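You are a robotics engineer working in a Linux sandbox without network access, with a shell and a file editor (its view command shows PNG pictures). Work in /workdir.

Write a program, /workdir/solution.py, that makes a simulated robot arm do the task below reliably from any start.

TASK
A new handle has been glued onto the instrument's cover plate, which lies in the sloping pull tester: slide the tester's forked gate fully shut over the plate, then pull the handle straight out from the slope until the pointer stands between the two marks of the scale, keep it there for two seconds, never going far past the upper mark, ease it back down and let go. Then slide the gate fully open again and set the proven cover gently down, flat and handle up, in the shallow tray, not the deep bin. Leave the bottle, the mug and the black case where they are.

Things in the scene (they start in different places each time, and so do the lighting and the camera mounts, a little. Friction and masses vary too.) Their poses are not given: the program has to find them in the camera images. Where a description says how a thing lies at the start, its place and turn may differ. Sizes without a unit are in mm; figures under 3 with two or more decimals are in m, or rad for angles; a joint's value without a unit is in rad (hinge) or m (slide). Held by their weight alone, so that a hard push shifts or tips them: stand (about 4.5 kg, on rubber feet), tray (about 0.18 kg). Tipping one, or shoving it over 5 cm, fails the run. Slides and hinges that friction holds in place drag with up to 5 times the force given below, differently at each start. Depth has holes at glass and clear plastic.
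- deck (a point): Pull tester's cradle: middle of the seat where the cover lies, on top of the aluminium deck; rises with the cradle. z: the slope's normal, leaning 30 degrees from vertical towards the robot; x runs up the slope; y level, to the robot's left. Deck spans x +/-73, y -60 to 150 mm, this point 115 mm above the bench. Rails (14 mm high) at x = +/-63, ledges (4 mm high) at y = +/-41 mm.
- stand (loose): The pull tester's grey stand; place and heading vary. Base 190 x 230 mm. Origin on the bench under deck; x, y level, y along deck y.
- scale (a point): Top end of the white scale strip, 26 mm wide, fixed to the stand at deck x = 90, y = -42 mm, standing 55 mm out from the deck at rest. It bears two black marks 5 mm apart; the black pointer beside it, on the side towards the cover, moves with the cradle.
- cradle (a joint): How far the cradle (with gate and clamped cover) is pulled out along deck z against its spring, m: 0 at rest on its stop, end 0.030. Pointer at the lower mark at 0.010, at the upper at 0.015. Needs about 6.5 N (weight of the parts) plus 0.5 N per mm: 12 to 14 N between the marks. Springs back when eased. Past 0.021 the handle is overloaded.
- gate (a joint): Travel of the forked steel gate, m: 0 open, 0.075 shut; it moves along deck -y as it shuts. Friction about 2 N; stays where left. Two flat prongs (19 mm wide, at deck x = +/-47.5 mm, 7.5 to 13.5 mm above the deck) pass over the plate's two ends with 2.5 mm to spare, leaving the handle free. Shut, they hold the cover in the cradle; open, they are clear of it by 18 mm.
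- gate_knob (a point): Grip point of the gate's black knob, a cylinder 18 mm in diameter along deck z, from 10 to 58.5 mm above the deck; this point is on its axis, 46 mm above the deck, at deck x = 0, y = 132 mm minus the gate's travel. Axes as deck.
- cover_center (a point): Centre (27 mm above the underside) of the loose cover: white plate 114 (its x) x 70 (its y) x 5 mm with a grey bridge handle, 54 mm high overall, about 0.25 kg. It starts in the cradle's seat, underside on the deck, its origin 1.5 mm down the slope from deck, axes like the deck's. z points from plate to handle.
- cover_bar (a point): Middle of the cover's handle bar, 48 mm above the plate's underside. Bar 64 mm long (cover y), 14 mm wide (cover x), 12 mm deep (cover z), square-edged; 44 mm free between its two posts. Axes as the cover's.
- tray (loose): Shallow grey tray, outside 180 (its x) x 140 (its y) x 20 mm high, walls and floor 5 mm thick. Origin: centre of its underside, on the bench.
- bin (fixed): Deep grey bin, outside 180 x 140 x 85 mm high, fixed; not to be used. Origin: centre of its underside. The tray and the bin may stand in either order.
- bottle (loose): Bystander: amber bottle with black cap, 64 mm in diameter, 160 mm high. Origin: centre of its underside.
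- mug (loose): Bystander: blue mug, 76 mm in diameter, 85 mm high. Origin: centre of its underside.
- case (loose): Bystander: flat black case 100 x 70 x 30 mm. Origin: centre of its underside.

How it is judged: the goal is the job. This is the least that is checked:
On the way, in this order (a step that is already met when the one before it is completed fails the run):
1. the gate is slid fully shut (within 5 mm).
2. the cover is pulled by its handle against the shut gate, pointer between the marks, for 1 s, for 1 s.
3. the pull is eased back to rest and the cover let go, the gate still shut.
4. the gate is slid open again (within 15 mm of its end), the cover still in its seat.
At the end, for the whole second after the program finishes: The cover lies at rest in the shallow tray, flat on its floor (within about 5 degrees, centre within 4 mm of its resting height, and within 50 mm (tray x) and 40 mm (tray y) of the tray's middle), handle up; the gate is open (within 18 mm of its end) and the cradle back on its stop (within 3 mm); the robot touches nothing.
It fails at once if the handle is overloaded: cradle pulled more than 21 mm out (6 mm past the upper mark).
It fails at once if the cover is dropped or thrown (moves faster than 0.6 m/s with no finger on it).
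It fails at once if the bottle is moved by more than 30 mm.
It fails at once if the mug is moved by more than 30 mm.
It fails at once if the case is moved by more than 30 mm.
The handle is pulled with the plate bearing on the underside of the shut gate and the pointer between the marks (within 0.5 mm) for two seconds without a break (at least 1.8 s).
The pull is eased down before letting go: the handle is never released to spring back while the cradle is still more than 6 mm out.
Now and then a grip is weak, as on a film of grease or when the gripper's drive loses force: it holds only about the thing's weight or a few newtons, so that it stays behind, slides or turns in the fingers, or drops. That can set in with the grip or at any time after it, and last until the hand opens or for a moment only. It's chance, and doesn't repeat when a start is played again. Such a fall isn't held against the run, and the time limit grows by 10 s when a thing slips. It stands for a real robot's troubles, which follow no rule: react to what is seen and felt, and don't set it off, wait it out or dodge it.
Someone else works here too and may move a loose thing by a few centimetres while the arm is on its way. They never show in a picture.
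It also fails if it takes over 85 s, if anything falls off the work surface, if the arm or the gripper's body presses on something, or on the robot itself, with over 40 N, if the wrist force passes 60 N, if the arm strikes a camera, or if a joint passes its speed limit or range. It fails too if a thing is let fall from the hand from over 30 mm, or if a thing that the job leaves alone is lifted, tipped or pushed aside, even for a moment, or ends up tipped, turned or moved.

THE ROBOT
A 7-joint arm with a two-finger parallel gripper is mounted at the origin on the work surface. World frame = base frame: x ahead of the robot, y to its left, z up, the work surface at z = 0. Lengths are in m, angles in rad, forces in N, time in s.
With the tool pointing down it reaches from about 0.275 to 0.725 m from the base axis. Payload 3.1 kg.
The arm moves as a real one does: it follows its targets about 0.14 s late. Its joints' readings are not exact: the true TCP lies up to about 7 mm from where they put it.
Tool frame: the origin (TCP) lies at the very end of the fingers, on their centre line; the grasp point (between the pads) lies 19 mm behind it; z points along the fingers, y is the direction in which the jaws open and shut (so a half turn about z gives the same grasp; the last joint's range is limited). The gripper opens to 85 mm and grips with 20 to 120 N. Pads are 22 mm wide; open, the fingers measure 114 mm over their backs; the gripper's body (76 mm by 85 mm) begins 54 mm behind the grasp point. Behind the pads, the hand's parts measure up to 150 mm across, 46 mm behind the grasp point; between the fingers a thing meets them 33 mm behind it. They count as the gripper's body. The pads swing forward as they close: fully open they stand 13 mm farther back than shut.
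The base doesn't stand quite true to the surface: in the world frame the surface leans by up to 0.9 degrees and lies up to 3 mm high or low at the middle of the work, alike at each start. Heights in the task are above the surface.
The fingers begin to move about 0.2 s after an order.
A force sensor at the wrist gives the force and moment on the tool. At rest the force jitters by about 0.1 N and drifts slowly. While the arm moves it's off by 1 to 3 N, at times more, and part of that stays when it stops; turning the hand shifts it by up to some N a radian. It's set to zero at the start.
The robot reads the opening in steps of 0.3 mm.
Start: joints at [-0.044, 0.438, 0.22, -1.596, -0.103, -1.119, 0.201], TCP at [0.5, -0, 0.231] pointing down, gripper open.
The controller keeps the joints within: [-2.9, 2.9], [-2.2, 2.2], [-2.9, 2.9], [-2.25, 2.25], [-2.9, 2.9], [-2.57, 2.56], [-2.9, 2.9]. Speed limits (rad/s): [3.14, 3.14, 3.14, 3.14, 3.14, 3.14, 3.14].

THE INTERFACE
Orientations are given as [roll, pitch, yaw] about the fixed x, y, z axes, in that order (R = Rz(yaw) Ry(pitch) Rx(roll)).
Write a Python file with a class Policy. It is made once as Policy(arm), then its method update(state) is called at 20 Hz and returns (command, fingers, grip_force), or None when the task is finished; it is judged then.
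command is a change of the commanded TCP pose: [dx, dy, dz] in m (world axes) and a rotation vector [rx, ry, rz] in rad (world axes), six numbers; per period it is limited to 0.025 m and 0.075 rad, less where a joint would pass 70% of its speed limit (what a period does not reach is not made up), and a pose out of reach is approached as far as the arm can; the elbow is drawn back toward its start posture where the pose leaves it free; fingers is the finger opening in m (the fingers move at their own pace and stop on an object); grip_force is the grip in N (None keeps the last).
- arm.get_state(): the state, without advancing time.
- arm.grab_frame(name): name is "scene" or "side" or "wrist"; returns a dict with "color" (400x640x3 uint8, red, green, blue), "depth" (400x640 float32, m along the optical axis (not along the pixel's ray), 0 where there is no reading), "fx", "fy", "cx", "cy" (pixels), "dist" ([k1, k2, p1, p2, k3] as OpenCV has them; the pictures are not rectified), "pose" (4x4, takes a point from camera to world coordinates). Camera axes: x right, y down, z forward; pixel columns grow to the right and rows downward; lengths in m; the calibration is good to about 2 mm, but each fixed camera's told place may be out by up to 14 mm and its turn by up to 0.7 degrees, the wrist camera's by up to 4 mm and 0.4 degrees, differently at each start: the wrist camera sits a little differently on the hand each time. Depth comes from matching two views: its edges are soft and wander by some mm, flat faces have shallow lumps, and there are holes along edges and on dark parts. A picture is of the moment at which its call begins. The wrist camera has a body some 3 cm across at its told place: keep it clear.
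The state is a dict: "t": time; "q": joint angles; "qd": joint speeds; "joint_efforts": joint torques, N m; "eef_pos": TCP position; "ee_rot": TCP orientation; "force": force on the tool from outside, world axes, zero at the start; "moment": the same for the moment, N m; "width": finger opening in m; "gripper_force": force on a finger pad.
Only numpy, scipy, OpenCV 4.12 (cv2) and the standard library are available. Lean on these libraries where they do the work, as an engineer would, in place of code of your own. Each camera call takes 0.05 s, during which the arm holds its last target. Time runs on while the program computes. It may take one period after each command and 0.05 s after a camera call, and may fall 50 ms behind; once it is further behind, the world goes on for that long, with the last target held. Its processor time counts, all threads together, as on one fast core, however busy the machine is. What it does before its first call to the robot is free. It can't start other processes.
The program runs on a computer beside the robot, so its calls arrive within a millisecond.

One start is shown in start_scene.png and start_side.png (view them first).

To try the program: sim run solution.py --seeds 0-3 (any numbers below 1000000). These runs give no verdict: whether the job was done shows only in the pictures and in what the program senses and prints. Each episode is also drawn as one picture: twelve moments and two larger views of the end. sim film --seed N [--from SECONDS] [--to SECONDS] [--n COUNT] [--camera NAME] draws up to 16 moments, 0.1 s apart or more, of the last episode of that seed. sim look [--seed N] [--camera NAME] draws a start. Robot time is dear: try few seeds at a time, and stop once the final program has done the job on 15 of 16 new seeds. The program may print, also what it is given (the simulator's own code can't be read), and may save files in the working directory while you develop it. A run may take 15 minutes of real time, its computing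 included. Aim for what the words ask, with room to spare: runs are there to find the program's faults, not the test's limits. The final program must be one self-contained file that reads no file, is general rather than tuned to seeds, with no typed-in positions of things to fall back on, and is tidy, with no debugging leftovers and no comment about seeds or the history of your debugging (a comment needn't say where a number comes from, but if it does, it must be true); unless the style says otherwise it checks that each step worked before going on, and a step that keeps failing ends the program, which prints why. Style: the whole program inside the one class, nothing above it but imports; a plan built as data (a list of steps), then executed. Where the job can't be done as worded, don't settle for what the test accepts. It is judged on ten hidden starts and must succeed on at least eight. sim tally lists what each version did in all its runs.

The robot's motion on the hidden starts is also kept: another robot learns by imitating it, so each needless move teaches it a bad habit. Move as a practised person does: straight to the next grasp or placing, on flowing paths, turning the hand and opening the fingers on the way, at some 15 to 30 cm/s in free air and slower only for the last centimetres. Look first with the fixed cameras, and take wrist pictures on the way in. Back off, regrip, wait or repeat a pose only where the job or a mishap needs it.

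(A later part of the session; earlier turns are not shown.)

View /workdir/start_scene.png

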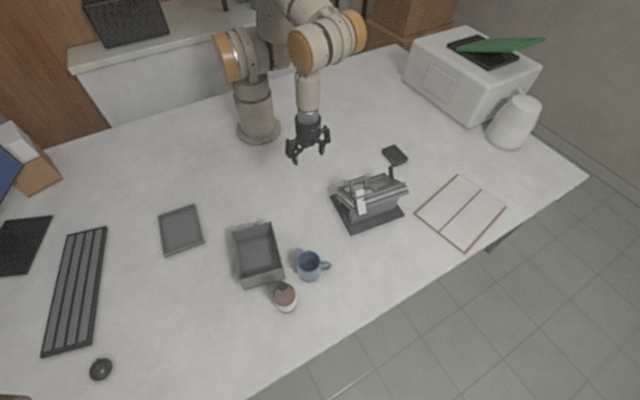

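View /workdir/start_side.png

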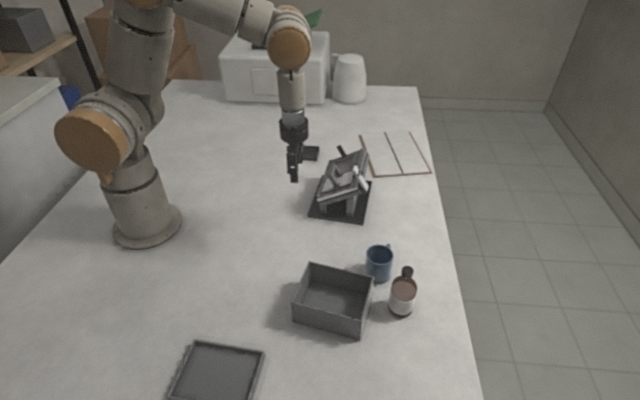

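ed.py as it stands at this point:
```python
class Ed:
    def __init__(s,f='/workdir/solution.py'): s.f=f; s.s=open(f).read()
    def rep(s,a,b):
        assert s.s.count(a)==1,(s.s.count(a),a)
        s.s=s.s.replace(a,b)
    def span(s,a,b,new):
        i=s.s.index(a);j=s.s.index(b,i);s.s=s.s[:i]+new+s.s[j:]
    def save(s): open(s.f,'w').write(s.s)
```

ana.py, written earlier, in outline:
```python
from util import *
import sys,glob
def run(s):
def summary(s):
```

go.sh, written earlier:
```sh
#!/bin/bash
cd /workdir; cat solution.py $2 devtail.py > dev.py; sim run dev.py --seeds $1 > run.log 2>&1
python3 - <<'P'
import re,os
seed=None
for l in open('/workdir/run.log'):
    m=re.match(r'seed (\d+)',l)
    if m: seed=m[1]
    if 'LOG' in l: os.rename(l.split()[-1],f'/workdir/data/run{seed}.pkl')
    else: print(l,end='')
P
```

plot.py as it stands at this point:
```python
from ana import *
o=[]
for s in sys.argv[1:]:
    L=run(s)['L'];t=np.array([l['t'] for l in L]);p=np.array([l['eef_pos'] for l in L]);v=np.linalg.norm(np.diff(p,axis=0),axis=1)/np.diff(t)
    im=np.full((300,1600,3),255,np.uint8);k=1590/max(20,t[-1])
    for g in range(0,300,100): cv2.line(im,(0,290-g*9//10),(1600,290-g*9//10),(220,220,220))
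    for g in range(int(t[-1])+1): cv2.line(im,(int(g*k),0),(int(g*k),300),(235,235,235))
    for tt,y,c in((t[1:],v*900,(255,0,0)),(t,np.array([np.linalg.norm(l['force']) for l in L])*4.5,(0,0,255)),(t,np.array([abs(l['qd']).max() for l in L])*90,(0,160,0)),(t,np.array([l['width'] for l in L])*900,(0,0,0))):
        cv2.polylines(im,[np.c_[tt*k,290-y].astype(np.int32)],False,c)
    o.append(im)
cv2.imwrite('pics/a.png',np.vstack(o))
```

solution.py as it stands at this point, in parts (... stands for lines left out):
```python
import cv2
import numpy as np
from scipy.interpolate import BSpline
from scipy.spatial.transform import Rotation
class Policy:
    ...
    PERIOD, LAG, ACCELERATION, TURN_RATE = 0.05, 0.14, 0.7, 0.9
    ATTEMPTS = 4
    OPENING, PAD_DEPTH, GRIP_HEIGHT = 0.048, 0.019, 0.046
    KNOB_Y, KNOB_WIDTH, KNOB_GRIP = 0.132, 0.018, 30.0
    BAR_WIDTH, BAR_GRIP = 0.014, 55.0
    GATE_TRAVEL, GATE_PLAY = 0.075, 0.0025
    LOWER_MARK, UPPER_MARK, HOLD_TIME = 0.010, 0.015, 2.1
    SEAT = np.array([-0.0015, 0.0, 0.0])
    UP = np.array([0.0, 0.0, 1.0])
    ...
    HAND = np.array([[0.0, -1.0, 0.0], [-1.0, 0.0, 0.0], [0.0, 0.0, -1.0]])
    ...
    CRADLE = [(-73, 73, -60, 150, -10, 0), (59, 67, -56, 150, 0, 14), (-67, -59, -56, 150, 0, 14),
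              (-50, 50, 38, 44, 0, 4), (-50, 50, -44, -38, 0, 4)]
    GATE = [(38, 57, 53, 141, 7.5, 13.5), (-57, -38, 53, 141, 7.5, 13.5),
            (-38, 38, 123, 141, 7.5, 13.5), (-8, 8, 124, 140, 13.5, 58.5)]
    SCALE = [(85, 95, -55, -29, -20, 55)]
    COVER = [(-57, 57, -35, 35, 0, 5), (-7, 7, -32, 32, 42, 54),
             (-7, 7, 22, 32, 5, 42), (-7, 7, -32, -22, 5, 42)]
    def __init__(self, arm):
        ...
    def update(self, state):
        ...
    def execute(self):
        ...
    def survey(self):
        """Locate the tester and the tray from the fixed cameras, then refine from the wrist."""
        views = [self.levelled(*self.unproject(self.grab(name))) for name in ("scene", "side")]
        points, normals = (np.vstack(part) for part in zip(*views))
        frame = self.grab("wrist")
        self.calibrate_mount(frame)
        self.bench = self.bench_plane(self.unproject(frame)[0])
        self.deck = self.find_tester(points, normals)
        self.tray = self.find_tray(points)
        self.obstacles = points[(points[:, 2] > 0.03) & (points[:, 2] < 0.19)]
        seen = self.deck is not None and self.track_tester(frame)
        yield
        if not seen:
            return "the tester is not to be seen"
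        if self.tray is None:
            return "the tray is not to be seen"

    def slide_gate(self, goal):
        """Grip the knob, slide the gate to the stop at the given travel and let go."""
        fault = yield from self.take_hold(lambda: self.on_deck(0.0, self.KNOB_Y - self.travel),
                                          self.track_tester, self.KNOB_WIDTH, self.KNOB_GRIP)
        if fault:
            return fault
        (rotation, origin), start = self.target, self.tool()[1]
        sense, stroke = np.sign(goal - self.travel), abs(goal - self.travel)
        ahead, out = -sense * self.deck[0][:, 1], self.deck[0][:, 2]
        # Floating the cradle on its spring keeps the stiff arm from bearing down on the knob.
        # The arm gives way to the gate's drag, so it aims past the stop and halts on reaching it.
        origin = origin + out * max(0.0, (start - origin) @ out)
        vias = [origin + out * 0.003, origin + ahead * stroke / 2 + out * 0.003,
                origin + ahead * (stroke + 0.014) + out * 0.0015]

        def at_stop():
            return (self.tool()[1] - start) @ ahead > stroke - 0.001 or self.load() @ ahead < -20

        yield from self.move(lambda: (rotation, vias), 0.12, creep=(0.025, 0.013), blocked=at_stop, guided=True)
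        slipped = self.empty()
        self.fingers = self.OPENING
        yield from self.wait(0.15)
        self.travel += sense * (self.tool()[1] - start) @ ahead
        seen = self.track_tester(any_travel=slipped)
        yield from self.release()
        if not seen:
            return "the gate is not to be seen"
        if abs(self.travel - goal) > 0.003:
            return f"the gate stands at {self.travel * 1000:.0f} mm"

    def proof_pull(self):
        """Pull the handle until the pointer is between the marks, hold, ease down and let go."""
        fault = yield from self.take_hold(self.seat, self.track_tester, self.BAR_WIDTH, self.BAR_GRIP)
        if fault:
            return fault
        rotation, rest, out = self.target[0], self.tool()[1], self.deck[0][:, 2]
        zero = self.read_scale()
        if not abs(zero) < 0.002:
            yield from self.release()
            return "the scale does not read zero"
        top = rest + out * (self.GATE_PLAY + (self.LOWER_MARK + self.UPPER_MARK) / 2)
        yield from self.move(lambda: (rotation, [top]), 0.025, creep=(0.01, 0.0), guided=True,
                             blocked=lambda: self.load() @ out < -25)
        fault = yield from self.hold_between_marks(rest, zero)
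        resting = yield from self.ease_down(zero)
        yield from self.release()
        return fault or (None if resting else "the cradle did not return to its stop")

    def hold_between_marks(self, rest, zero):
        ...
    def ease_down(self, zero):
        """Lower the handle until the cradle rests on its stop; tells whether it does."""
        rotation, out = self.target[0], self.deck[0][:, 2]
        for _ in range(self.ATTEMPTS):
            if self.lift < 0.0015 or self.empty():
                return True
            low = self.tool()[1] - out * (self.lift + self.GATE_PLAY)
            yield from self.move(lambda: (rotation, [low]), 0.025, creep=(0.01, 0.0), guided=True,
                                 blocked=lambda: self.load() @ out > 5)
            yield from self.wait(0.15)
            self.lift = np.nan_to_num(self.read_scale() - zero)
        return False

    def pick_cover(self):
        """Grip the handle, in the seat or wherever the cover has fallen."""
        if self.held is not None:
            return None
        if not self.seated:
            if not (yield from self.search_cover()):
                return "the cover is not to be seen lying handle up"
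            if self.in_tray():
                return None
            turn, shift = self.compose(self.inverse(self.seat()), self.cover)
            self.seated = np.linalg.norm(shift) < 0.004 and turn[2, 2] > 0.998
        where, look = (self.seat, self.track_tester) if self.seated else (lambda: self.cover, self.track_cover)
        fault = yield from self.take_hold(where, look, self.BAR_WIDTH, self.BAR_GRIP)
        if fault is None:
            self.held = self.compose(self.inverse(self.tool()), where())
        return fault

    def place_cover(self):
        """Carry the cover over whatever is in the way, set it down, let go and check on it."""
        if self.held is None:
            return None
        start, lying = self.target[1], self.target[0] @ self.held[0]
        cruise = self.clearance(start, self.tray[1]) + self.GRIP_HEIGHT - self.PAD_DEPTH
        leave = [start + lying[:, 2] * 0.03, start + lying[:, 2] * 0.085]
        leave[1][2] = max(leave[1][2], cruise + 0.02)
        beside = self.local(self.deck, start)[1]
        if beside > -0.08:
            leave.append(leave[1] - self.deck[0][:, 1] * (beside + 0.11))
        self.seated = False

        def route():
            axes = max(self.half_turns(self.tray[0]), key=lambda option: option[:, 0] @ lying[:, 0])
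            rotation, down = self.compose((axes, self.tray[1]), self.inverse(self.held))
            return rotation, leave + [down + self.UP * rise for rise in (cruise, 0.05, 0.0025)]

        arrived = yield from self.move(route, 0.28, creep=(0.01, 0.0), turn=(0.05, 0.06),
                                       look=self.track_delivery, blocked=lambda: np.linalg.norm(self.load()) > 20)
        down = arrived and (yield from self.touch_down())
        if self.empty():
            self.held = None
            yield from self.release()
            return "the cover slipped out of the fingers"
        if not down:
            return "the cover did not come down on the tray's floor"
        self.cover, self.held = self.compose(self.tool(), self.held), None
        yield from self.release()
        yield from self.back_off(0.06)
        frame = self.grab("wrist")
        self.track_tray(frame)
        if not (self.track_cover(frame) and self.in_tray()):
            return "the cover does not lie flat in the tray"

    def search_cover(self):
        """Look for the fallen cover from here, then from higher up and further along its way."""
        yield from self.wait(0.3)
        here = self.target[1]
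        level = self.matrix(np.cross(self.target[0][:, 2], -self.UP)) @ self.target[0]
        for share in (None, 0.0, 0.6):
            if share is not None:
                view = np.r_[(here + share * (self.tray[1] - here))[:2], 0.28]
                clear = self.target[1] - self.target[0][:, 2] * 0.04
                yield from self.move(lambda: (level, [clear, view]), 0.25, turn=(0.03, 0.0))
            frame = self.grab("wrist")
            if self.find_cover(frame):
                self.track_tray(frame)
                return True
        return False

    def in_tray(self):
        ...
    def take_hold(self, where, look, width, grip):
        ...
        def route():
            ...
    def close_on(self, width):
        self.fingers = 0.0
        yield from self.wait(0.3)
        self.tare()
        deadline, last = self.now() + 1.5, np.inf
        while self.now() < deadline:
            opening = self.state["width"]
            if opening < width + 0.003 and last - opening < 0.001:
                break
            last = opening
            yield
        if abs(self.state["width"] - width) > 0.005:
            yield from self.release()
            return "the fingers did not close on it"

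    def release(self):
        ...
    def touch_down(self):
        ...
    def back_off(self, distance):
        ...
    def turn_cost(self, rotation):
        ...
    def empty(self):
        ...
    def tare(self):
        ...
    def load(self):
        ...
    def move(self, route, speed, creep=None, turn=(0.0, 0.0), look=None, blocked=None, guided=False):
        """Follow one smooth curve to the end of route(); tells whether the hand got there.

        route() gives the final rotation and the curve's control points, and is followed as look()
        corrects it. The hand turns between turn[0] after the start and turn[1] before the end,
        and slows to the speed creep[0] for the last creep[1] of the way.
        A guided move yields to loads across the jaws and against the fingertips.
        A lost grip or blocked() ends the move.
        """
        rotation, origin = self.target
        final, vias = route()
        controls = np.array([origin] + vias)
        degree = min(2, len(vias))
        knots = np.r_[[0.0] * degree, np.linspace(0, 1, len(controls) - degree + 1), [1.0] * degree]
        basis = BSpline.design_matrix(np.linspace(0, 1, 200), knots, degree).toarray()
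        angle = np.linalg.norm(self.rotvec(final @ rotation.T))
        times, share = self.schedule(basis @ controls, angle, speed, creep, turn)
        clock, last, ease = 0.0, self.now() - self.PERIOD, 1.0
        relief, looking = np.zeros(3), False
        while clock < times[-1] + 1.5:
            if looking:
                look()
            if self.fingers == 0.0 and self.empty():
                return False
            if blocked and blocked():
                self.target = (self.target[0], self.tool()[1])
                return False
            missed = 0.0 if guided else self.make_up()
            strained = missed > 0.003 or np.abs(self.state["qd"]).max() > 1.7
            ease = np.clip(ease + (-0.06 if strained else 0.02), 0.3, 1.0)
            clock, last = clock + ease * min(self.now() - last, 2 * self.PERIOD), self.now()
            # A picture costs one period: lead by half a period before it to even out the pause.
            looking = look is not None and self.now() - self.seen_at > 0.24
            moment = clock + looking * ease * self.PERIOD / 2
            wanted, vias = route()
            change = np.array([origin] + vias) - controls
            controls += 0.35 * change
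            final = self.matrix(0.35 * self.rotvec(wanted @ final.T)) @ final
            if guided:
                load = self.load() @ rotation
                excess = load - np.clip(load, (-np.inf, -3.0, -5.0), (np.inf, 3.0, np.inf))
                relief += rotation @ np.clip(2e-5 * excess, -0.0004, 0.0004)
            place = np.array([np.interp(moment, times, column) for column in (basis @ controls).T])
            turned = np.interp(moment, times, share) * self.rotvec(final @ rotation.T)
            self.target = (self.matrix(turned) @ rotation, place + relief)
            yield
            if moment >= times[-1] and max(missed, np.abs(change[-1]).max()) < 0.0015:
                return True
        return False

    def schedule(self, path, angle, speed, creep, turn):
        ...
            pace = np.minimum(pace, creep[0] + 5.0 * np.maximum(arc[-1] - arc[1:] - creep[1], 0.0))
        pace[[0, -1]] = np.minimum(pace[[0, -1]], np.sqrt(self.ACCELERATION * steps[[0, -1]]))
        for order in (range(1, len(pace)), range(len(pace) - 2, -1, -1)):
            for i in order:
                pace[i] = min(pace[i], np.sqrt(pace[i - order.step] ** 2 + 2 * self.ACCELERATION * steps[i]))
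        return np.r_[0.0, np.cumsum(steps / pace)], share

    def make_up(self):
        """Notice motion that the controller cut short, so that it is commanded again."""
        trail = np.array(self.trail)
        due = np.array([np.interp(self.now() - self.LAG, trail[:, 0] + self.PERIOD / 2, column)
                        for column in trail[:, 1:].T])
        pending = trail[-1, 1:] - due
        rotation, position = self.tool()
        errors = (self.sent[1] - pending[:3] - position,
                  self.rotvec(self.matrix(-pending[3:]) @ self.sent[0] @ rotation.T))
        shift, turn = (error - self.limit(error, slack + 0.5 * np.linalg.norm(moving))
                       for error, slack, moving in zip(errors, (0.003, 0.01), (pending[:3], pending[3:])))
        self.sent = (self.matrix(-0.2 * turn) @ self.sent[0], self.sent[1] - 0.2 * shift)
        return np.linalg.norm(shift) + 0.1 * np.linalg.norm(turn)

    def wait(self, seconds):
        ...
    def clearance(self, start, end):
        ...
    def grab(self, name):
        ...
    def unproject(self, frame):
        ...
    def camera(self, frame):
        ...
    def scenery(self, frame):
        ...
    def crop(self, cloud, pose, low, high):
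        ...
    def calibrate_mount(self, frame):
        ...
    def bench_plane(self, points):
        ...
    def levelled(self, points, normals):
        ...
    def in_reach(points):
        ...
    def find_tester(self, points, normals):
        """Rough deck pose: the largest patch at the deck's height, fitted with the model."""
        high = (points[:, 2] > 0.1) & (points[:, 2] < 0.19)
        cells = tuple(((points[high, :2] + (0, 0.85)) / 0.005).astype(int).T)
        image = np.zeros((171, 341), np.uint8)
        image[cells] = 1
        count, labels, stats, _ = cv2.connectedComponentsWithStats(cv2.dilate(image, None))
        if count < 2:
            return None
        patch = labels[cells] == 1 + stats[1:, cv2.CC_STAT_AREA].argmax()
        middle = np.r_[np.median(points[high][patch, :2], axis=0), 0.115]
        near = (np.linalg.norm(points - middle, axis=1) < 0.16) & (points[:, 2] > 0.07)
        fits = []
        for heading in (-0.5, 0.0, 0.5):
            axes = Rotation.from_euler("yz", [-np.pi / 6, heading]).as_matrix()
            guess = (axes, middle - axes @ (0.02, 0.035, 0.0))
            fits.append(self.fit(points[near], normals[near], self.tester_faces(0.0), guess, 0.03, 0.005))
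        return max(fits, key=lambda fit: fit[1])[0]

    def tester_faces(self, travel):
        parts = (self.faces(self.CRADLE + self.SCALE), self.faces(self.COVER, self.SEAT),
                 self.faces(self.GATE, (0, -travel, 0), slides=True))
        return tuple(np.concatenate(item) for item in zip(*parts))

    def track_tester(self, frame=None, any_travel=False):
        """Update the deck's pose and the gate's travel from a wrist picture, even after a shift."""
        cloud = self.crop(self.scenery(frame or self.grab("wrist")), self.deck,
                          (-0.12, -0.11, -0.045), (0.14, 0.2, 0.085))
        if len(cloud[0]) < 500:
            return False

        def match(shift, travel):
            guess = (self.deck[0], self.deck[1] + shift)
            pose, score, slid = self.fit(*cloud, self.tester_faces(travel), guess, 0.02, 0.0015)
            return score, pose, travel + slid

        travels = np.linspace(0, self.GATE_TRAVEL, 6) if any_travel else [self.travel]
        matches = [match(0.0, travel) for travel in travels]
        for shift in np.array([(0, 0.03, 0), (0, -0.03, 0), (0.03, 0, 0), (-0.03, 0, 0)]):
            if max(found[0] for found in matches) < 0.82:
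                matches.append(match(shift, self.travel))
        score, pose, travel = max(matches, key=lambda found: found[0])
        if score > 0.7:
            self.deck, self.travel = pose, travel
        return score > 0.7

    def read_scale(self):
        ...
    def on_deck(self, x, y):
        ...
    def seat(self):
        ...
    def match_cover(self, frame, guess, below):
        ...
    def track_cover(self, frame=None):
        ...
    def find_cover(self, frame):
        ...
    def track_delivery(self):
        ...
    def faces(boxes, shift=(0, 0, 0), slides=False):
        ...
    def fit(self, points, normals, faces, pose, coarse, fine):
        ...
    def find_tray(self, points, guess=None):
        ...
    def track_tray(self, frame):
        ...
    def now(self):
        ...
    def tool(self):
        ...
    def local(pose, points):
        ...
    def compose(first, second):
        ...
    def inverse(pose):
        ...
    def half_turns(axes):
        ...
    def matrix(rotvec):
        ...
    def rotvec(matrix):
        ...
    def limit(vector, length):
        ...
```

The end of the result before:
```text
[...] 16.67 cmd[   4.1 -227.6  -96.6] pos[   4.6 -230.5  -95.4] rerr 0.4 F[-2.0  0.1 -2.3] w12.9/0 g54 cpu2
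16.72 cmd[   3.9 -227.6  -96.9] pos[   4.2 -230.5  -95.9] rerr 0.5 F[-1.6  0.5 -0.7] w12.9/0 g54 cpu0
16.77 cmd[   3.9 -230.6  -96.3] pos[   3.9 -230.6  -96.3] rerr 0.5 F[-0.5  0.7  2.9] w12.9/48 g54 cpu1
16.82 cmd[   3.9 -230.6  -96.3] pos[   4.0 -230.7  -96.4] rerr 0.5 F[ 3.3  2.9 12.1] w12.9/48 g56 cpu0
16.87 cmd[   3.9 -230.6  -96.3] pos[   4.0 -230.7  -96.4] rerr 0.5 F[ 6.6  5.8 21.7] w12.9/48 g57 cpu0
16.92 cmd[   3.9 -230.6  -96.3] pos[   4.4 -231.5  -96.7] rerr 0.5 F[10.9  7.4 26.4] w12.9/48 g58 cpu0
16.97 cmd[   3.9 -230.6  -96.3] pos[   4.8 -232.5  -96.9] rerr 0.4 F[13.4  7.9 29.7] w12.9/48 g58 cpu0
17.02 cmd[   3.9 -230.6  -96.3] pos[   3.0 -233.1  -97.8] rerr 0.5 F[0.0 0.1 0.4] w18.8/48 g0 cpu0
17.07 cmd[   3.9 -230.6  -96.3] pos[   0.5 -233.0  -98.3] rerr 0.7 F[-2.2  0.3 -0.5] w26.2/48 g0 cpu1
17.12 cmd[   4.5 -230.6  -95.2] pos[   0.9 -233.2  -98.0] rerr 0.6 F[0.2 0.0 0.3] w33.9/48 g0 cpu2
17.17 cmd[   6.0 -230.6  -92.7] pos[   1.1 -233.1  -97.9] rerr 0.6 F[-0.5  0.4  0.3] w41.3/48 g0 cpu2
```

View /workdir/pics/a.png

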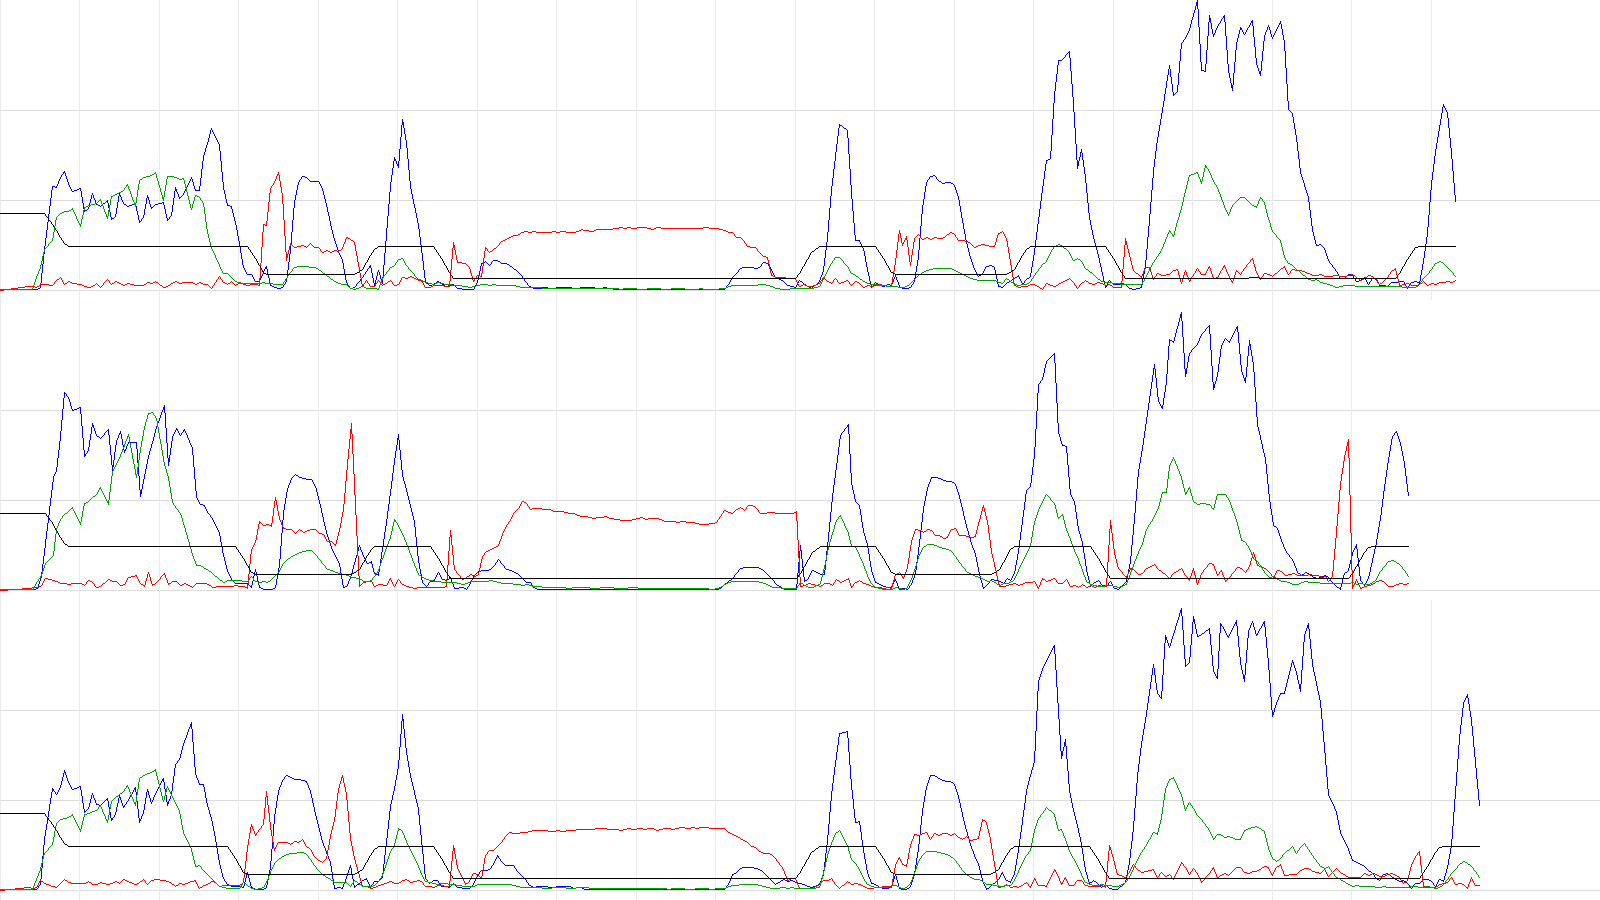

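```bash
cd /workdir; python3 - <<'E'
from ed import Ed
e=Ed()
e.rep('''                self.target = (self.target[0], self.tool()[1])
''','''                self.target = (self.target[0], self.sent[1] - self.pending(self.LAG + self.PERIOD)[:3])
''')
e.span("            clock, last = clock","            wanted, vias",'''            # A picture costs a period: as far as the joints allow, make it up before and after.
            lead = self.PERIOD * np.clip(1.9 / fastest - 1.0, 0.0, 0.5)
            clock, last = clock + ease * min(self.now() - last, self.PERIOD + early + lead), self.now()
            looking = look is not None and self.now() - self.seen_at > 0.24
            early = lead * looking
            moment = clock + ease * early
''')
e.rep('''            strained = missed > 0.003 or np.abs(self.state["qd"]).max() > 1.7
            ease = np.clip(ease + (-0.06 if strained else 0.02), 0.3, 1.0)''','''            fastest = np.abs(self.state["qd"]).max() + 1e-6
            ease = np.clip(ease + (-0.06 if missed > 0.003 or fastest > 1.6 else 0.02), 0.3, 1.0)''')
e.rep("clock, last, ease = 0.0, self.now() - self.PERIOD, 1.0","clock, early, last, ease = 0.0, 0.0, self.now() - self.PERIOD, 1.0")
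e.span("    def make_up(","        rotation, position",'''    def pending(self, delay):
        """The shift and turn commanded within the last `delay` seconds."""
        trail = np.array(self.trail)
        earlier = [np.interp(self.now() - delay, trail[:, 0] + self.PERIOD / 2, sums) for sums in trail[:, 1:].T]
        return trail[-1, 1:] - earlier

    def make_up(self):
        """Notice motion that the controller cut short, so that it is commanded again."""
        pending = self.pending(self.LAG)
''')
e.rep('''        yield from self.wait(0.3)
        self.tare()
''','''        yield from self.wait(0.3)
        self.tare()
        # The arm has settled and is still free: believe its reading, bar its stiction.
        position = self.tool()[1]
        self.sent = self.target = (self.sent[0], position + self.limit(self.sent[1] - position, 0.0015))
''')
e.rep('''        top = rest + out * (self.GATE_PLAY + (self.LOWER_MARK + self.UPPER_MARK) / 2)''','''        top = self.drawn_out(self.GATE_PLAY + (self.LOWER_MARK + self.UPPER_MARK) / 2)''')
e.rep("low = self.tool()[1] - out * (self.lift + self.GATE_PLAY)","low = self.drawn_out(-self.lift - self.GATE_PLAY)")
e.rep('''    def pick_cover(self):''','''    def drawn_out(self, distance):
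        """The target that moves the hand a distance along the slope's normal from where it is."""
        out = self.deck[0][:, 2]
        return self.target[1] + out * ((self.tool()[1] - self.target[1]) @ out + distance)

    def pick_cover(self):''')
e.save()
E
time ./go.sh 1-1;  time ./go.sh 4-9
```

```text
seed 1: ran (21.3 s, 0.05 s of it while the program computed)
  {'wrist_N': 18.14, 'joint_speed': 0.63}
      steps [0.0, 0.2, 4.5, 10.0, 12.4, 13.9, 14.8, 16.3] q4min -2.23 q7max 2.31 stand [474.0 144.0] 12 deg scale [0.6, 12.5, 12.6, 12.8, 12.4, 12.8, 12.5, 12.6, 12.7, 0.7]
      Fmax [18, 14, 19, 15, 20] travel [3, 4, 3, 2, 3, 2, 2, 2, 75, 75, 75, 74, 75, 0, 0, 0, 11, 8] minscore 0.90
    At 14.8 s, trying again to set the cover down in the tray: the cover slipped out of the fingers.
    Done: handle proven, gate open, cover in the tray.
      in tray [-0.4 -1.8  0.1] [ 0.2 -0.2 -0.4]
1 run
seed 4: ran (22.18 s, 0.18 s of it while the program computed)
  {'wrist_N': 22.33, 'joint_speed': 0.49}
      steps [0.0, 0.4, 4.9, 10.5, 13.3, 14.8, 15.6, 17.1] q4min -1.90 q7max 2.42 stand [613.0  35.0] -12 deg scale [0.3, 12.5, 12.6, 13.0, 12.6, 13.0, 13.2, 13.2, 13.7, 1.2]
      Fmax [24, 14, 19, 4, 8] travel [5, 5, 4, 4, 4, 4, 4, 4, 75, 75, 75, 75, 76, 0, 0, 0, -2] minscore 0.93
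    At 15.6 s, trying again to set the cover down in the tray: the cover slipped out of the fingers.
    Done: handle proven, gate open, cover in the tray.
      in tray [ 2.3 -1.7  0. ] [ 0.4 -0.5 -2. ]
seed 5: ran (20.33 s, 0.08 s of it while the program computed)
  {'wrist_N': 17.52, 'joint_speed': 0.52}
      steps [0.0, 0.3, 4.6, 10.1, 12.8, 14.3] q4min -2.08 q7max 2.43 stand [538.0  85.0] -7 deg scale [0.5, 12.7, 12.5, 12.7, 12.8, 12.5, 12.8, 13.2, 13.2, 0.5]
      Fmax [17, 13, 15, 9, 18] travel [12, 13, 12, 12, 12, 11, 12, 12, 75, 75, 75, 75, 75, 0, 0, 0, -1] minscore 0.92
    Done: handle proven, gate open, cover in the tray.
      in tray [2.8 2.2 0.2] [ 0.5 -0.3 -0.3]
seed 6: ran (19.72 s, 0.17 s of it while the program computed)
  {'wrist_N': 17.9, 'joint_speed': 0.51}
      steps [0.0, 0.4, 4.7, 10.2, 12.8, 14.3] q4min -1.98 q7max 2.39 stand [576.0  99.0] -4 deg scale [0.3, 12.2, 12.6, 12.6, 12.9, 13.1, 13.1, 13.3, 13.4, 0.4]
      Fmax [20, 13, 14, 3, 15] travel [2, 2, 3, 2, 1, 2, 2, 2, 75, 75, 75, 75, 75, 0, 0, -1, -1] minscore 0.88
    Done: handle proven, gate open, cover in the tray.
      in tray [-1.6  2.1  0.2] [ 0.3 -0.6 -0.3]
seed 7: ran (21.81 s, 0.16 s of it while the program computed)
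  {'wrist_N': 24.31, 'joint_speed': 0.46}
      steps [0.0, 0.4, 4.9, 7.4, 12.9, 15.5, 17.0] q4min -1.81 q7max 2.37 stand [639.0  62.0] -8 deg scale [0.2, 0.4, 0.3, 11.9, 11.7, 12.4, 12.4, 12.7, 12.6, 12.6, 12.4, 1.8, -0.0]
      Fmax [26, 13, 14, 5, 17] travel [9, 9, 8, 8, 8, 8, 9, 8, 75, 75, 75, 75, 75, 75, -1, -1, -1, 21] minscore 0.94
    At 7.4 s, trying again to proof-pull the handle: the handle slipped in the fingers.
    Done: handle proven, gate open, cover in the tray.
      in tray [-0.1  1.2  0.2] [ 0.5 -0.3 -0.4]
seed 8: ran (20.26 s, 0.06 s of it while the program computed)
  {'wrist_N': 14.21, 'joint_speed': 0.53}; upsets: ['tray was moved 16 mm at 16.5 s']
      steps [0.0, 0.3, 4.4, 9.9, 12.4, 14.0] q4min -1.98 q7max 2.34 stand [562.0 193.0] 7 deg scale [0.3, 12.5, 12.8, 12.8, 13.1, 13.5, 13.5, 13.4, 13.6, 0.1]
      Fmax [15, 14, 13, 10, 14] travel [8, 9, 8, 8, 8, 8, 9, 74, 75, 75, 75, 75, -1, 0, -1, -1] minscore 0.87
    Done: handle proven, gate open, cover in the tray.
      in tray [-2.2  1.   0.5] [ 0.9 -0.  -1.1]
seed 9: ran (20.17 s, 0.12 s of it while the program computed)
  {'wrist_N': 13.1, 'joint_speed': 0.56}; upsets: ['tray was moved 22 mm at 16.3 s']
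      steps [0.0, 0.3, 4.3, 9.9, 12.3, 13.7] q4min -2.05 q7max 2.40 stand [525.0 196.0] 7 deg scale [0.5, 12.7, 12.9, 13.0, 13.0, 13.4, 13.3, 13.2, 12.7, 0.4]
      Fmax [12, 14, 13, 7, 14] travel [12, 13, 13, 13, 12, 12, 13, 75, 74, 75, 75, 75, 0, -1, 0] minscore 0.89
    Done: handle proven, gate open, cover in the tray.
      in tray [-1.9 -2.3  0.2] [ 0.2 -0.1 -0.4]
6 run

real	1m43.996s
user	0m1.458s
sys	0m0.197s

real	3m25.638s
user	0m1.524s
sys	0m0.189s
```

```bash
cd /workdir; python3 - <<'E'
from ed import Ed
e=Ed()
e.rep("self.track_tester(frame)\n","self.track_tester(frame, [0.0])\n")
e.rep('''                                          self.track_tester, self.KNOB_WIDTH, self.KNOB_GRIP)''','''                                          lambda: self.track_tester(travels=[self.travel]),
                                          self.KNOB_WIDTH, self.KNOB_GRIP)''')
e.rep("self.track_tester(any_travel=slipped)","self.track_tester(travels=np.linspace(0, self.GATE_TRAVEL, 6) if slipped else [self.travel])")
e.rep("def tester_faces(self, travel):","def tester_faces(self, travel, slides):")
e.rep("(0, -travel, 0), slides=True)","(0, -travel, 0), slides)")
e.rep("self.tester_faces(0.0)","self.tester_faces(0.0, True)")
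e.rep("self.tester_faces(travel), guess","self.tester_faces(travel, len(travels) > 0), guess")
e.rep('''any_travel=False):
        """Update the deck's pose and the gate's travel from a wrist picture, even after a shift."""''','''travels=()):
        """Update the deck's pose from a wrist picture, and the gate's travel if given guesses of it."""''')
e.rep('''        travels = np.linspace(0, self.GATE_TRAVEL, 6) if any_travel else [self.travel]
        matches = [match(0.0, travel) for travel in travels]
''','''        matches = [match(0.0, travel) for travel in travels] or [match(0.0, self.travel)]
''')
e.save()
E
cat > inj_drop.py <<'E'

B0 = Policy
class Policy(B0):
    t0=None
    def update(s,st):
        r=super().update(st)
        if r and s.held is not None and s.t0 is None and s.local(s.deck,st['eef_pos'])[1]<-0.085: s.t0=st['t']; print('INJECT',s.t0)
        if r and s.t0 and st['t']<s.t0+0.11: r=(r[0],0.03,r[2])
        return r
E
./go.sh 3-6 inj_drop.py
```

```text
seed 3: ran (23.95 s, 0.1 s of it while the program computed)
  {'wrist_N': 23.68, 'joint_speed': 0.49}; upsets: ['tray was moved 25 mm at 15.8 s']
      steps [0.0, 0.3, 4.5, 10.1, 12.7, 14.2, 16.1, 18.2, 19.8, 21.2] q4min -2.02 q7max 1.98 stand [582.0  32.0] 2 deg scale [0.2, 12.8, 12.9, 13.1, 12.9, 13.2, 13.0, 13.1, 13.5, 0.1]
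      Fmax [25, 14, 19, 4, 7] travel [0, 0, 0, 0, 0, -1, 0, 75, 75, 75, 74, 75, -1, -1, -1, -1] minscore 0.94
    INJECT 15.15
    At 16.1 s, trying again to set the cover down in the tray: the cover slipped out of the fingers.
    At 18.2 s, trying again to pick up the cover: the cover is not to be seen lying handle up.
    At 19.8 s, trying again to pick up the cover: the cover is not to be seen lying handle up.
    At 21.2 s, trying again to pick up the cover: the cover is not to be seen lying handle up.
    Stopped: failed 4 times to pick up the cover: the cover is not to be seen lying handle up.
seed 4: ran (24.0 s, 0.1 s of it while the program computed)
  {'wrist_N': 23.24, 'joint_speed': 0.49}
      steps [0.0, 0.3, 4.6, 10.4, 13.0, 14.5, 16.4, 18.4, 19.8, 21.2] q4min -1.89 q7max 2.42 stand [614.0  35.0] -12 deg scale [0.5, 12.2, 12.6, 12.2, 12.7, 12.5, 12.8, 13.0, 12.9, 2.4, 1.6]
      Fmax [24, 14, 12, 4, 6] travel [5, 4, 5, 5, 4, 4, 5, 5, 75, 75, 75, 75, 75, -1, -1, -1, -1] minscore 0.94
    INJECT 15.4
    At 16.4 s, trying again to set the cover down in the tray: the cover slipped out of the fingers.
    At 18.4 s, trying again to pick up the cover: the cover is not to be seen lying handle up.
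    At 19.8 s, trying again to pick up the cover: the cover is not to be seen lying handle up.
    At 21.2 s, trying again to pick up the cover: the cover is not to be seen lying handle up.
    Stopped: failed 4 times to pick up the cover: the cover is not to be seen lying handle up.
seed 5: ran (19.56 s, 0.06 s of it while the program computed)
  {'wrist_N': 18.7, 'joint_speed': 0.51}
      steps [0.0, 0.3, 4.6, 10.1, 12.8, 14.3, 16.2, 18.3, 18.3, 18.3, 18.3, 18.3] q4min -2.07 q7max 2.43 stand [538.0  85.0] -7 deg scale [0.6, 12.6, 12.7, 12.7, 12.7, 12.6, 12.7, 13.2, 13.1, 0.5]
      Fmax [15, 13, 16, 16, 22] travel [12, 13, 11, 11, 12, 11, 11, 12, 75, 75, 75, 75, 75, 0, 0, 0, 0] minscore 0.92
    INJECT 15.1583
    At 16.2 s, trying again to set the cover down in the tray: the cover slipped out of the fingers.
    At 18.3 s, trying again to set the cover down in the tray: the cover did not come down on the tray's floor.
    At 18.3 s, trying again to set the cover down in the tray: the cover did not come down on the tray's floor.
    Stopped: failed 4 times to set the cover down in the tray: the cover did not come down on the tray's floor.
      in tray [-31.4 324.8  -3.9] [ 0.3 -0.1 -4.2]
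seed 6: ran (23.16 s, 0.06 s of it while the program computed)
  {'wrist_N': 17.18, 'joint_speed': 0.51}
      steps [0.0, 0.3, 4.6, 10.1, 12.8, 14.3, 16.2, 18.2] q4min -1.98 q7max 2.39 stand [576.0  99.0] -4 deg scale [0.3, 12.4, 12.6, 12.4, 13.1, 13.2, 13.2, 13.3, 13.5, 0.4]
      Fmax [17, 13, 18, 11, 18] travel [2, 2, 2, 2, 2, 1, 2, 2, 75, 75, 75, 75, 75, -1, -1, -1, -1] minscore 0.89
    INJECT 15.1583
    At 16.2 s, trying again to set the cover down in the tray: the cover slipped out of the fingers.
    Done: handle proven, gate open, cover in the tray.
      in tray [-1.2  0.3  0.2] [ 0.4 -0.5  0.3]
4 run
```

```bash
cd /workdir; python3 - <<'E'
from ana import *
rows=[]
for s,t0 in((3,15.9),(4,16.2),(5,16.0),(6,16.0)):
    F=[f for f in frames(s) if f['t']>t0][:4];F+=[F[-1]]*(4-len(F))
    rows.append(np.hstack([cv2.putText(cv2.resize(f['color'][...,::-1],(480,300)),'%d %.1f'%(s,f['t']),(5,20),0,.6,(0,0,255)) for f in F]))
cv2.imwrite('pics/a.png',np.vstack(rows))
E
python3 ana.py 5 17 18.5 2 | cut -c1-120; ls pics | tail -12
```

View /workdir/pics/a.png

```text
17.06 cmd[ -27.0 -195.3   20.3] pos[ -12.8 -228.1   48.4] rerr 5.1 F[ 1.8  0.4 -0.3] w48.0/48 g0 cpu2
17.16 cmd[ -45.3 -184.4   -8.6] pos[ -21.2 -210.0   33.0] rerr 5.8 F[ 3.1 -0.3 -0.7] w48.0/48 g0 cpu38
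     17.21 ('cover', 0.98, (array([-4.2, -3.0, -0.0]), array([-0.1,  0.1,  1.3])))
17.31 cmd[ -58.4 -185.3  -27.9] pos[ -35.9 -187.0    7.1] rerr 3.1 F[0.7 0.4 2.2] w48.0/48 g0 cpu0
17.41 cmd[ -67.3 -185.7  -41.8] pos[ -49.4 -184.6  -11.7] rerr 1.1 F[ 0.5 -0.0  0.6] w48.0/48 g0 cpu0
17.51 cmd[ -73.6 -186.6  -53.8] pos[ -62.9 -182.1  -30.2] rerr 0.5 F[ 0.0 -0.5 -0.5] w48.0/48 g0 cpu49
     17.56 ('cover', 0.98, (array([ 2.6, -1.9,  0.6]), array([ 0.3, -0.2,  0.9])))
17.66 cmd[ -75.1 -187.5  -57.9] pos[ -72.2 -182.8  -48.1] rerr 0.9 F[-1.4 -0.7 -0.6] w48.0/48 g0 cpu1
17.76 cmd[ -75.1 -187.8  -58.2] pos[ -73.7 -184.7  -54.1] rerr 0.7 F[-0.3 -0.3 -1.9] w48.0/0 g0 cpu0
17.86 cmd[ -75.1 -187.8  -58.2] pos[ -74.7 -186.3  -57.1] rerr 0.5 F[-0.4 -1.3 -1.2] w48.0/0 g0 cpu0
17.96 cmd[ -75.1 -187.8  -58.2] pos[ -74.4 -186.9  -57.8] rerr 0.4 F[ 0.3 -0.6 -0.6] w48.0/0 g0 cpu0
18.06 cmd[ -75.1 -187.8  -58.2] pos[ -74.9 -186.8  -58.1] rerr 0.3 F[ 0.4 -0.4 -0.5] w34.8/0 g0 cpu0
18.16 cmd[ -75.1 -187.8  -58.2] pos[ -75.2 -186.7  -58.3] rerr 0.2 F[ 0.2 -0.8 -0.2] w19.7/0 g0 cpu0
18.26 cmd[ -75.1 -187.8  -58.2] pos[ -75.1 -186.8  -58.5] rerr 0.3 F[10.6  2.5 18.8] w12.9/0 g57 cpu10
film_48_4.png
film_48_5.png
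film_48_6.png
look_1.png
look_2.png
look_3.png
look_4.png
m_scene.png
m_side.png
m_wrist.png
part_0_2.png
part_1_2.png
```

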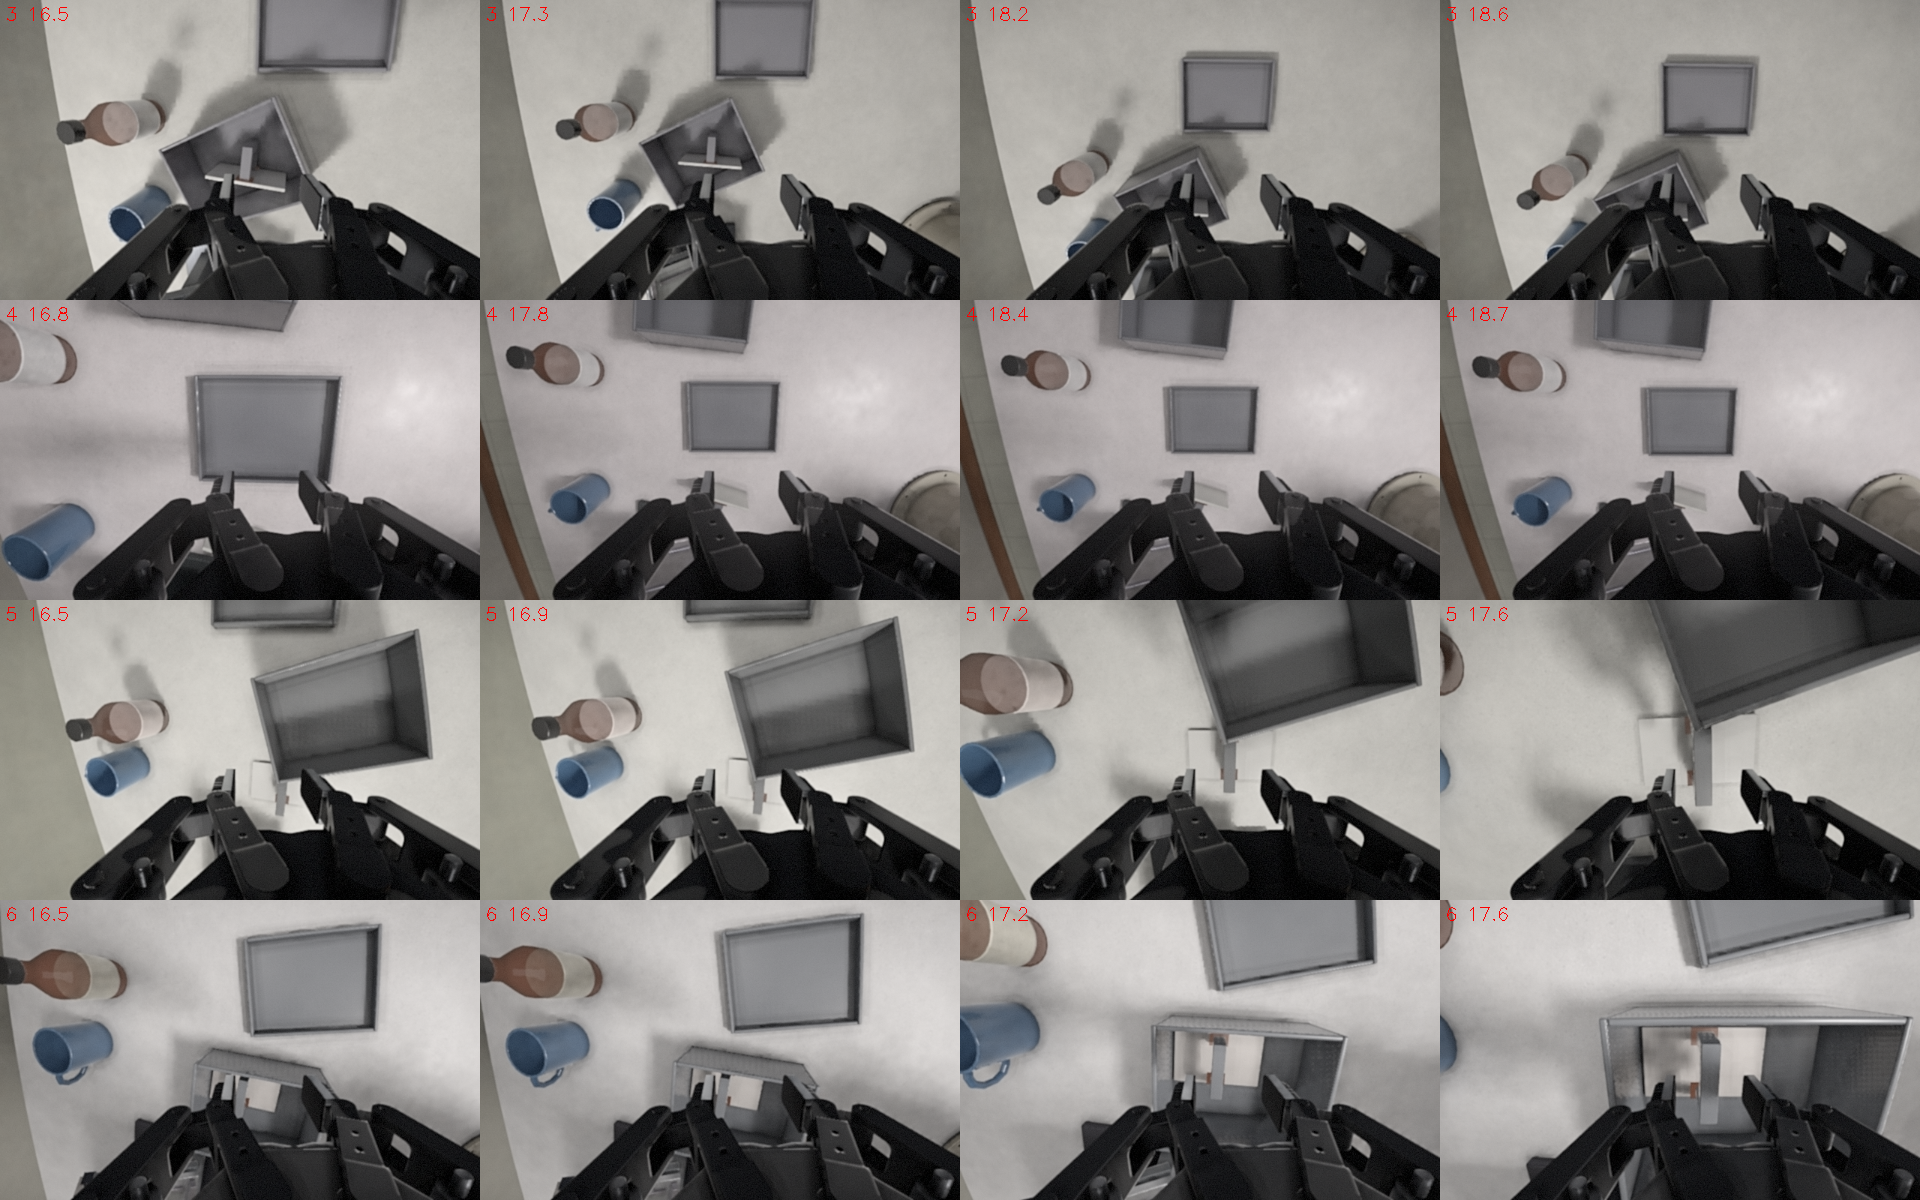

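```bash
cd /workdir; python3 ana.py 4 8.6 10.5 2 | cut -c1-100; python3 ana.py 4 5.3 6.0 2 | cut -c1-100; python3 ana.py 5 16.9 18 2 | grep -c .; python3 - <<'E'
from ed import Ed
e=Ed()
e.span('        """Look for the fallen','            frame = self.grab("wrist")\n            if self.find_cover','''        """Look for the fallen cover from here, then from higher up, behind and ahead."""
        yield from self.wait(0.3)
        here = self.target[1]
        level = self.matrix(np.cross(self.target[0][:, 2], -self.UP)) @ self.target[0]
        for ahead in (None, -0.1, 0.06):
            if ahead is not None:
                view = np.r_[(here + level[:, 0] * ahead)[:2], 0.28]
                clear = np.r_[self.target[1][:2], 0.28]
                yield from self.move(lambda: (level, [clear, view]), 0.25, turn=(0.02, 0.0))
''')
e.span("        arrived = yield from self.move(route, 0.28","        down = arrived",'''        def snagged():
            under_way = np.linalg.norm(self.tool()[1] - start) > 0.005
            return np.linalg.norm(self.load()) > (20 if under_way else 40)

        arrived = yield from self.move(route, 0.28, creep=(0.01, 0.0), turn=(0.05, 0.06),
                                       look=self.track_delivery, blocked=snagged)
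''')
e.save()
E
```

```text
     8.60 ('scale', 13.0)
8.65 cmd[-1.6 -0.0 41.8] pos[-2.0 -1.0 42.3] rerr 0.2 F[  4.3   1.5 -13.3] w12.9/0 g54 cpu0
8.75 cmd[-1.6 -0.0 41.8] pos[-2.0 -1.0 42.3] rerr 0.2 F[  4.2   1.6 -13.4] w12.9/0 g54 cpu1
8.85 cmd[-1.6 -0.0 40.9] pos[-2.0 -1.0 42.3] rerr 0.2 F[  4.0   1.5 -13.3] w12.9/0 g54 cpu32
     8.90 ('scale', 12.9)
9.00 cmd[-1.5 -0.0 38.4] pos[-2.0 -1.0 42.4] rerr 0.2 F[  3.8   1.0 -13.5] w12.9/0 g54 cpu0
9.10 cmd[-1.5 -0.0 35.9] pos[-2.0 -1.0 42.4] rerr 0.2 F[  2.0   0.3 -12.9] w12.9/0 g54 cpu1
9.20 cmd[-1.5 -0.0 33.4] pos[-2.0 -1.0 41.3] rerr 0.2 F[  3.4  -0.6 -11.6] w12.9/0 g54 cpu0
9.30 cmd[-1.5 -0.0 30.9] pos[-2.0 -1.0 39.3] rerr 0.2 F[  3.2  -0.7 -11.1] w12.9/0 g54 cpu2
9.40 cmd[-1.5 -0.0 28.8] pos[-2.0 -1.1 36.9] rerr 0.2 F[ 3.1 -1.2 -9.7] w12.9/0 g54 cpu0
9.50 cmd[-1.5 -0.0 27.5] pos[-2.0 -1.1 34.5] rerr 0.2 F[ 3.4 -1.5 -8.7] w12.9/0 g54 cpu0
9.60 cmd[-1.5 -0.0 27.4] pos[-1.9 -1.1 32.5] rerr 0.2 F[ 3.3 -1.3 -7.8] w12.9/0 g54 cpu0
9.70 cmd[-1.5 -0.0 27.4] pos[-1.9 -1.1 31.5] rerr 0.2 F[ 3.5 -1.2 -7.5] w12.9/0 g55 cpu1
     9.80 ('scale', 2.4)
9.85 cmd[-1.5 -0.0 26.9] pos[-1.9 -1.0 31.3] rerr 0.2 F[ 3.1 -1.8 -7.7] w12.9/0 g55 cpu0
9.95 cmd[-1.5 -0.0 26.9] pos[-1.9 -0.9 31.1] rerr 0.2 F[ 3.3 -1.9 -7.6] w12.9/0 g55 cpu0
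10.05 cmd[-1.5 -0.0 26.9] pos[-1.9 -0.8 30.9] rerr 0.2 F[ 3.0 -1.5 -7.1] w12.9/48 g55 cpu26
     10.10 ('scale', 1.6)
10.20 cmd[-1.5 -0.0 26.9] pos[-1.9 -0.7 30.8] rerr 0.1 F[ 3.1 -1.1 -7.3] w12.9/48 g55 cpu0
10.30 cmd[-1.5 -0.0 26.9] pos[-1.9 -0.6 30.8] rerr 0.1 F[ 3.0 -1.3 -7.3] w12.9/48 g55 cpu0
10.40 cmd[-1.5 -0.0 26.9] pos[-2.1 -0.1 30.7] rerr 0.1 F[0.3 1.2 0.3] w26.2/48 g0 cpu1
10.50 cmd[-1.1  8.8 26.9] pos[-2.0 -0.2 29.3] rerr 0.1 F[-0.1  0.2  0.1] w41.3/48 g0 cpu70
5.35 cmd[-1.3  0.3 27.1] pos[-1.9 -1.3 26.9] rerr 0.3 F[ 0.0 -0.0 -0.2] w48.0/0 g0 cpu0
5.45 cmd[-1.3  0.3 27.1] pos[-2.0 -0.9 26.8] rerr 0.2 F[-0.2  0.8 -0.5] w48.0/0 g0 cpu0
5.55 cmd[-1.6 -0.0 27.0] pos[-2.6 -1.2 26.7] rerr 0.1 F[ 0.3  0.4 -0.2] w34.8/0 g0 cpu1
5.65 cmd[-1.6 -0.0 27.0] pos[-3.1 -1.1 26.7] rerr 0.1 F[ 0.3  0.9 -0.7] w19.7/0 g0 cpu1
5.75 cmd[-1.6 -0.0 27.9] pos[-2.1 -1.1 26.9] rerr 0.2 F[ 5.5 -1.5  2.5] w12.9/0 g56 cpu49
     5.80 ('scale', 0.5)
5.90 cmd[-1.6 -0.0 30.4] pos[-1.9 -0.5 26.8] rerr 0.2 F[ 3.0 -0.8  1.2] w12.9/0 g56 cpu0
6.00 cmd[-1.6 -0.0 32.9] pos[-2.3 -0.9 27.1] rerr 0.3 F[ 3.5  1.8 -2.2] w12.9/0 g55 cpu2
12
```

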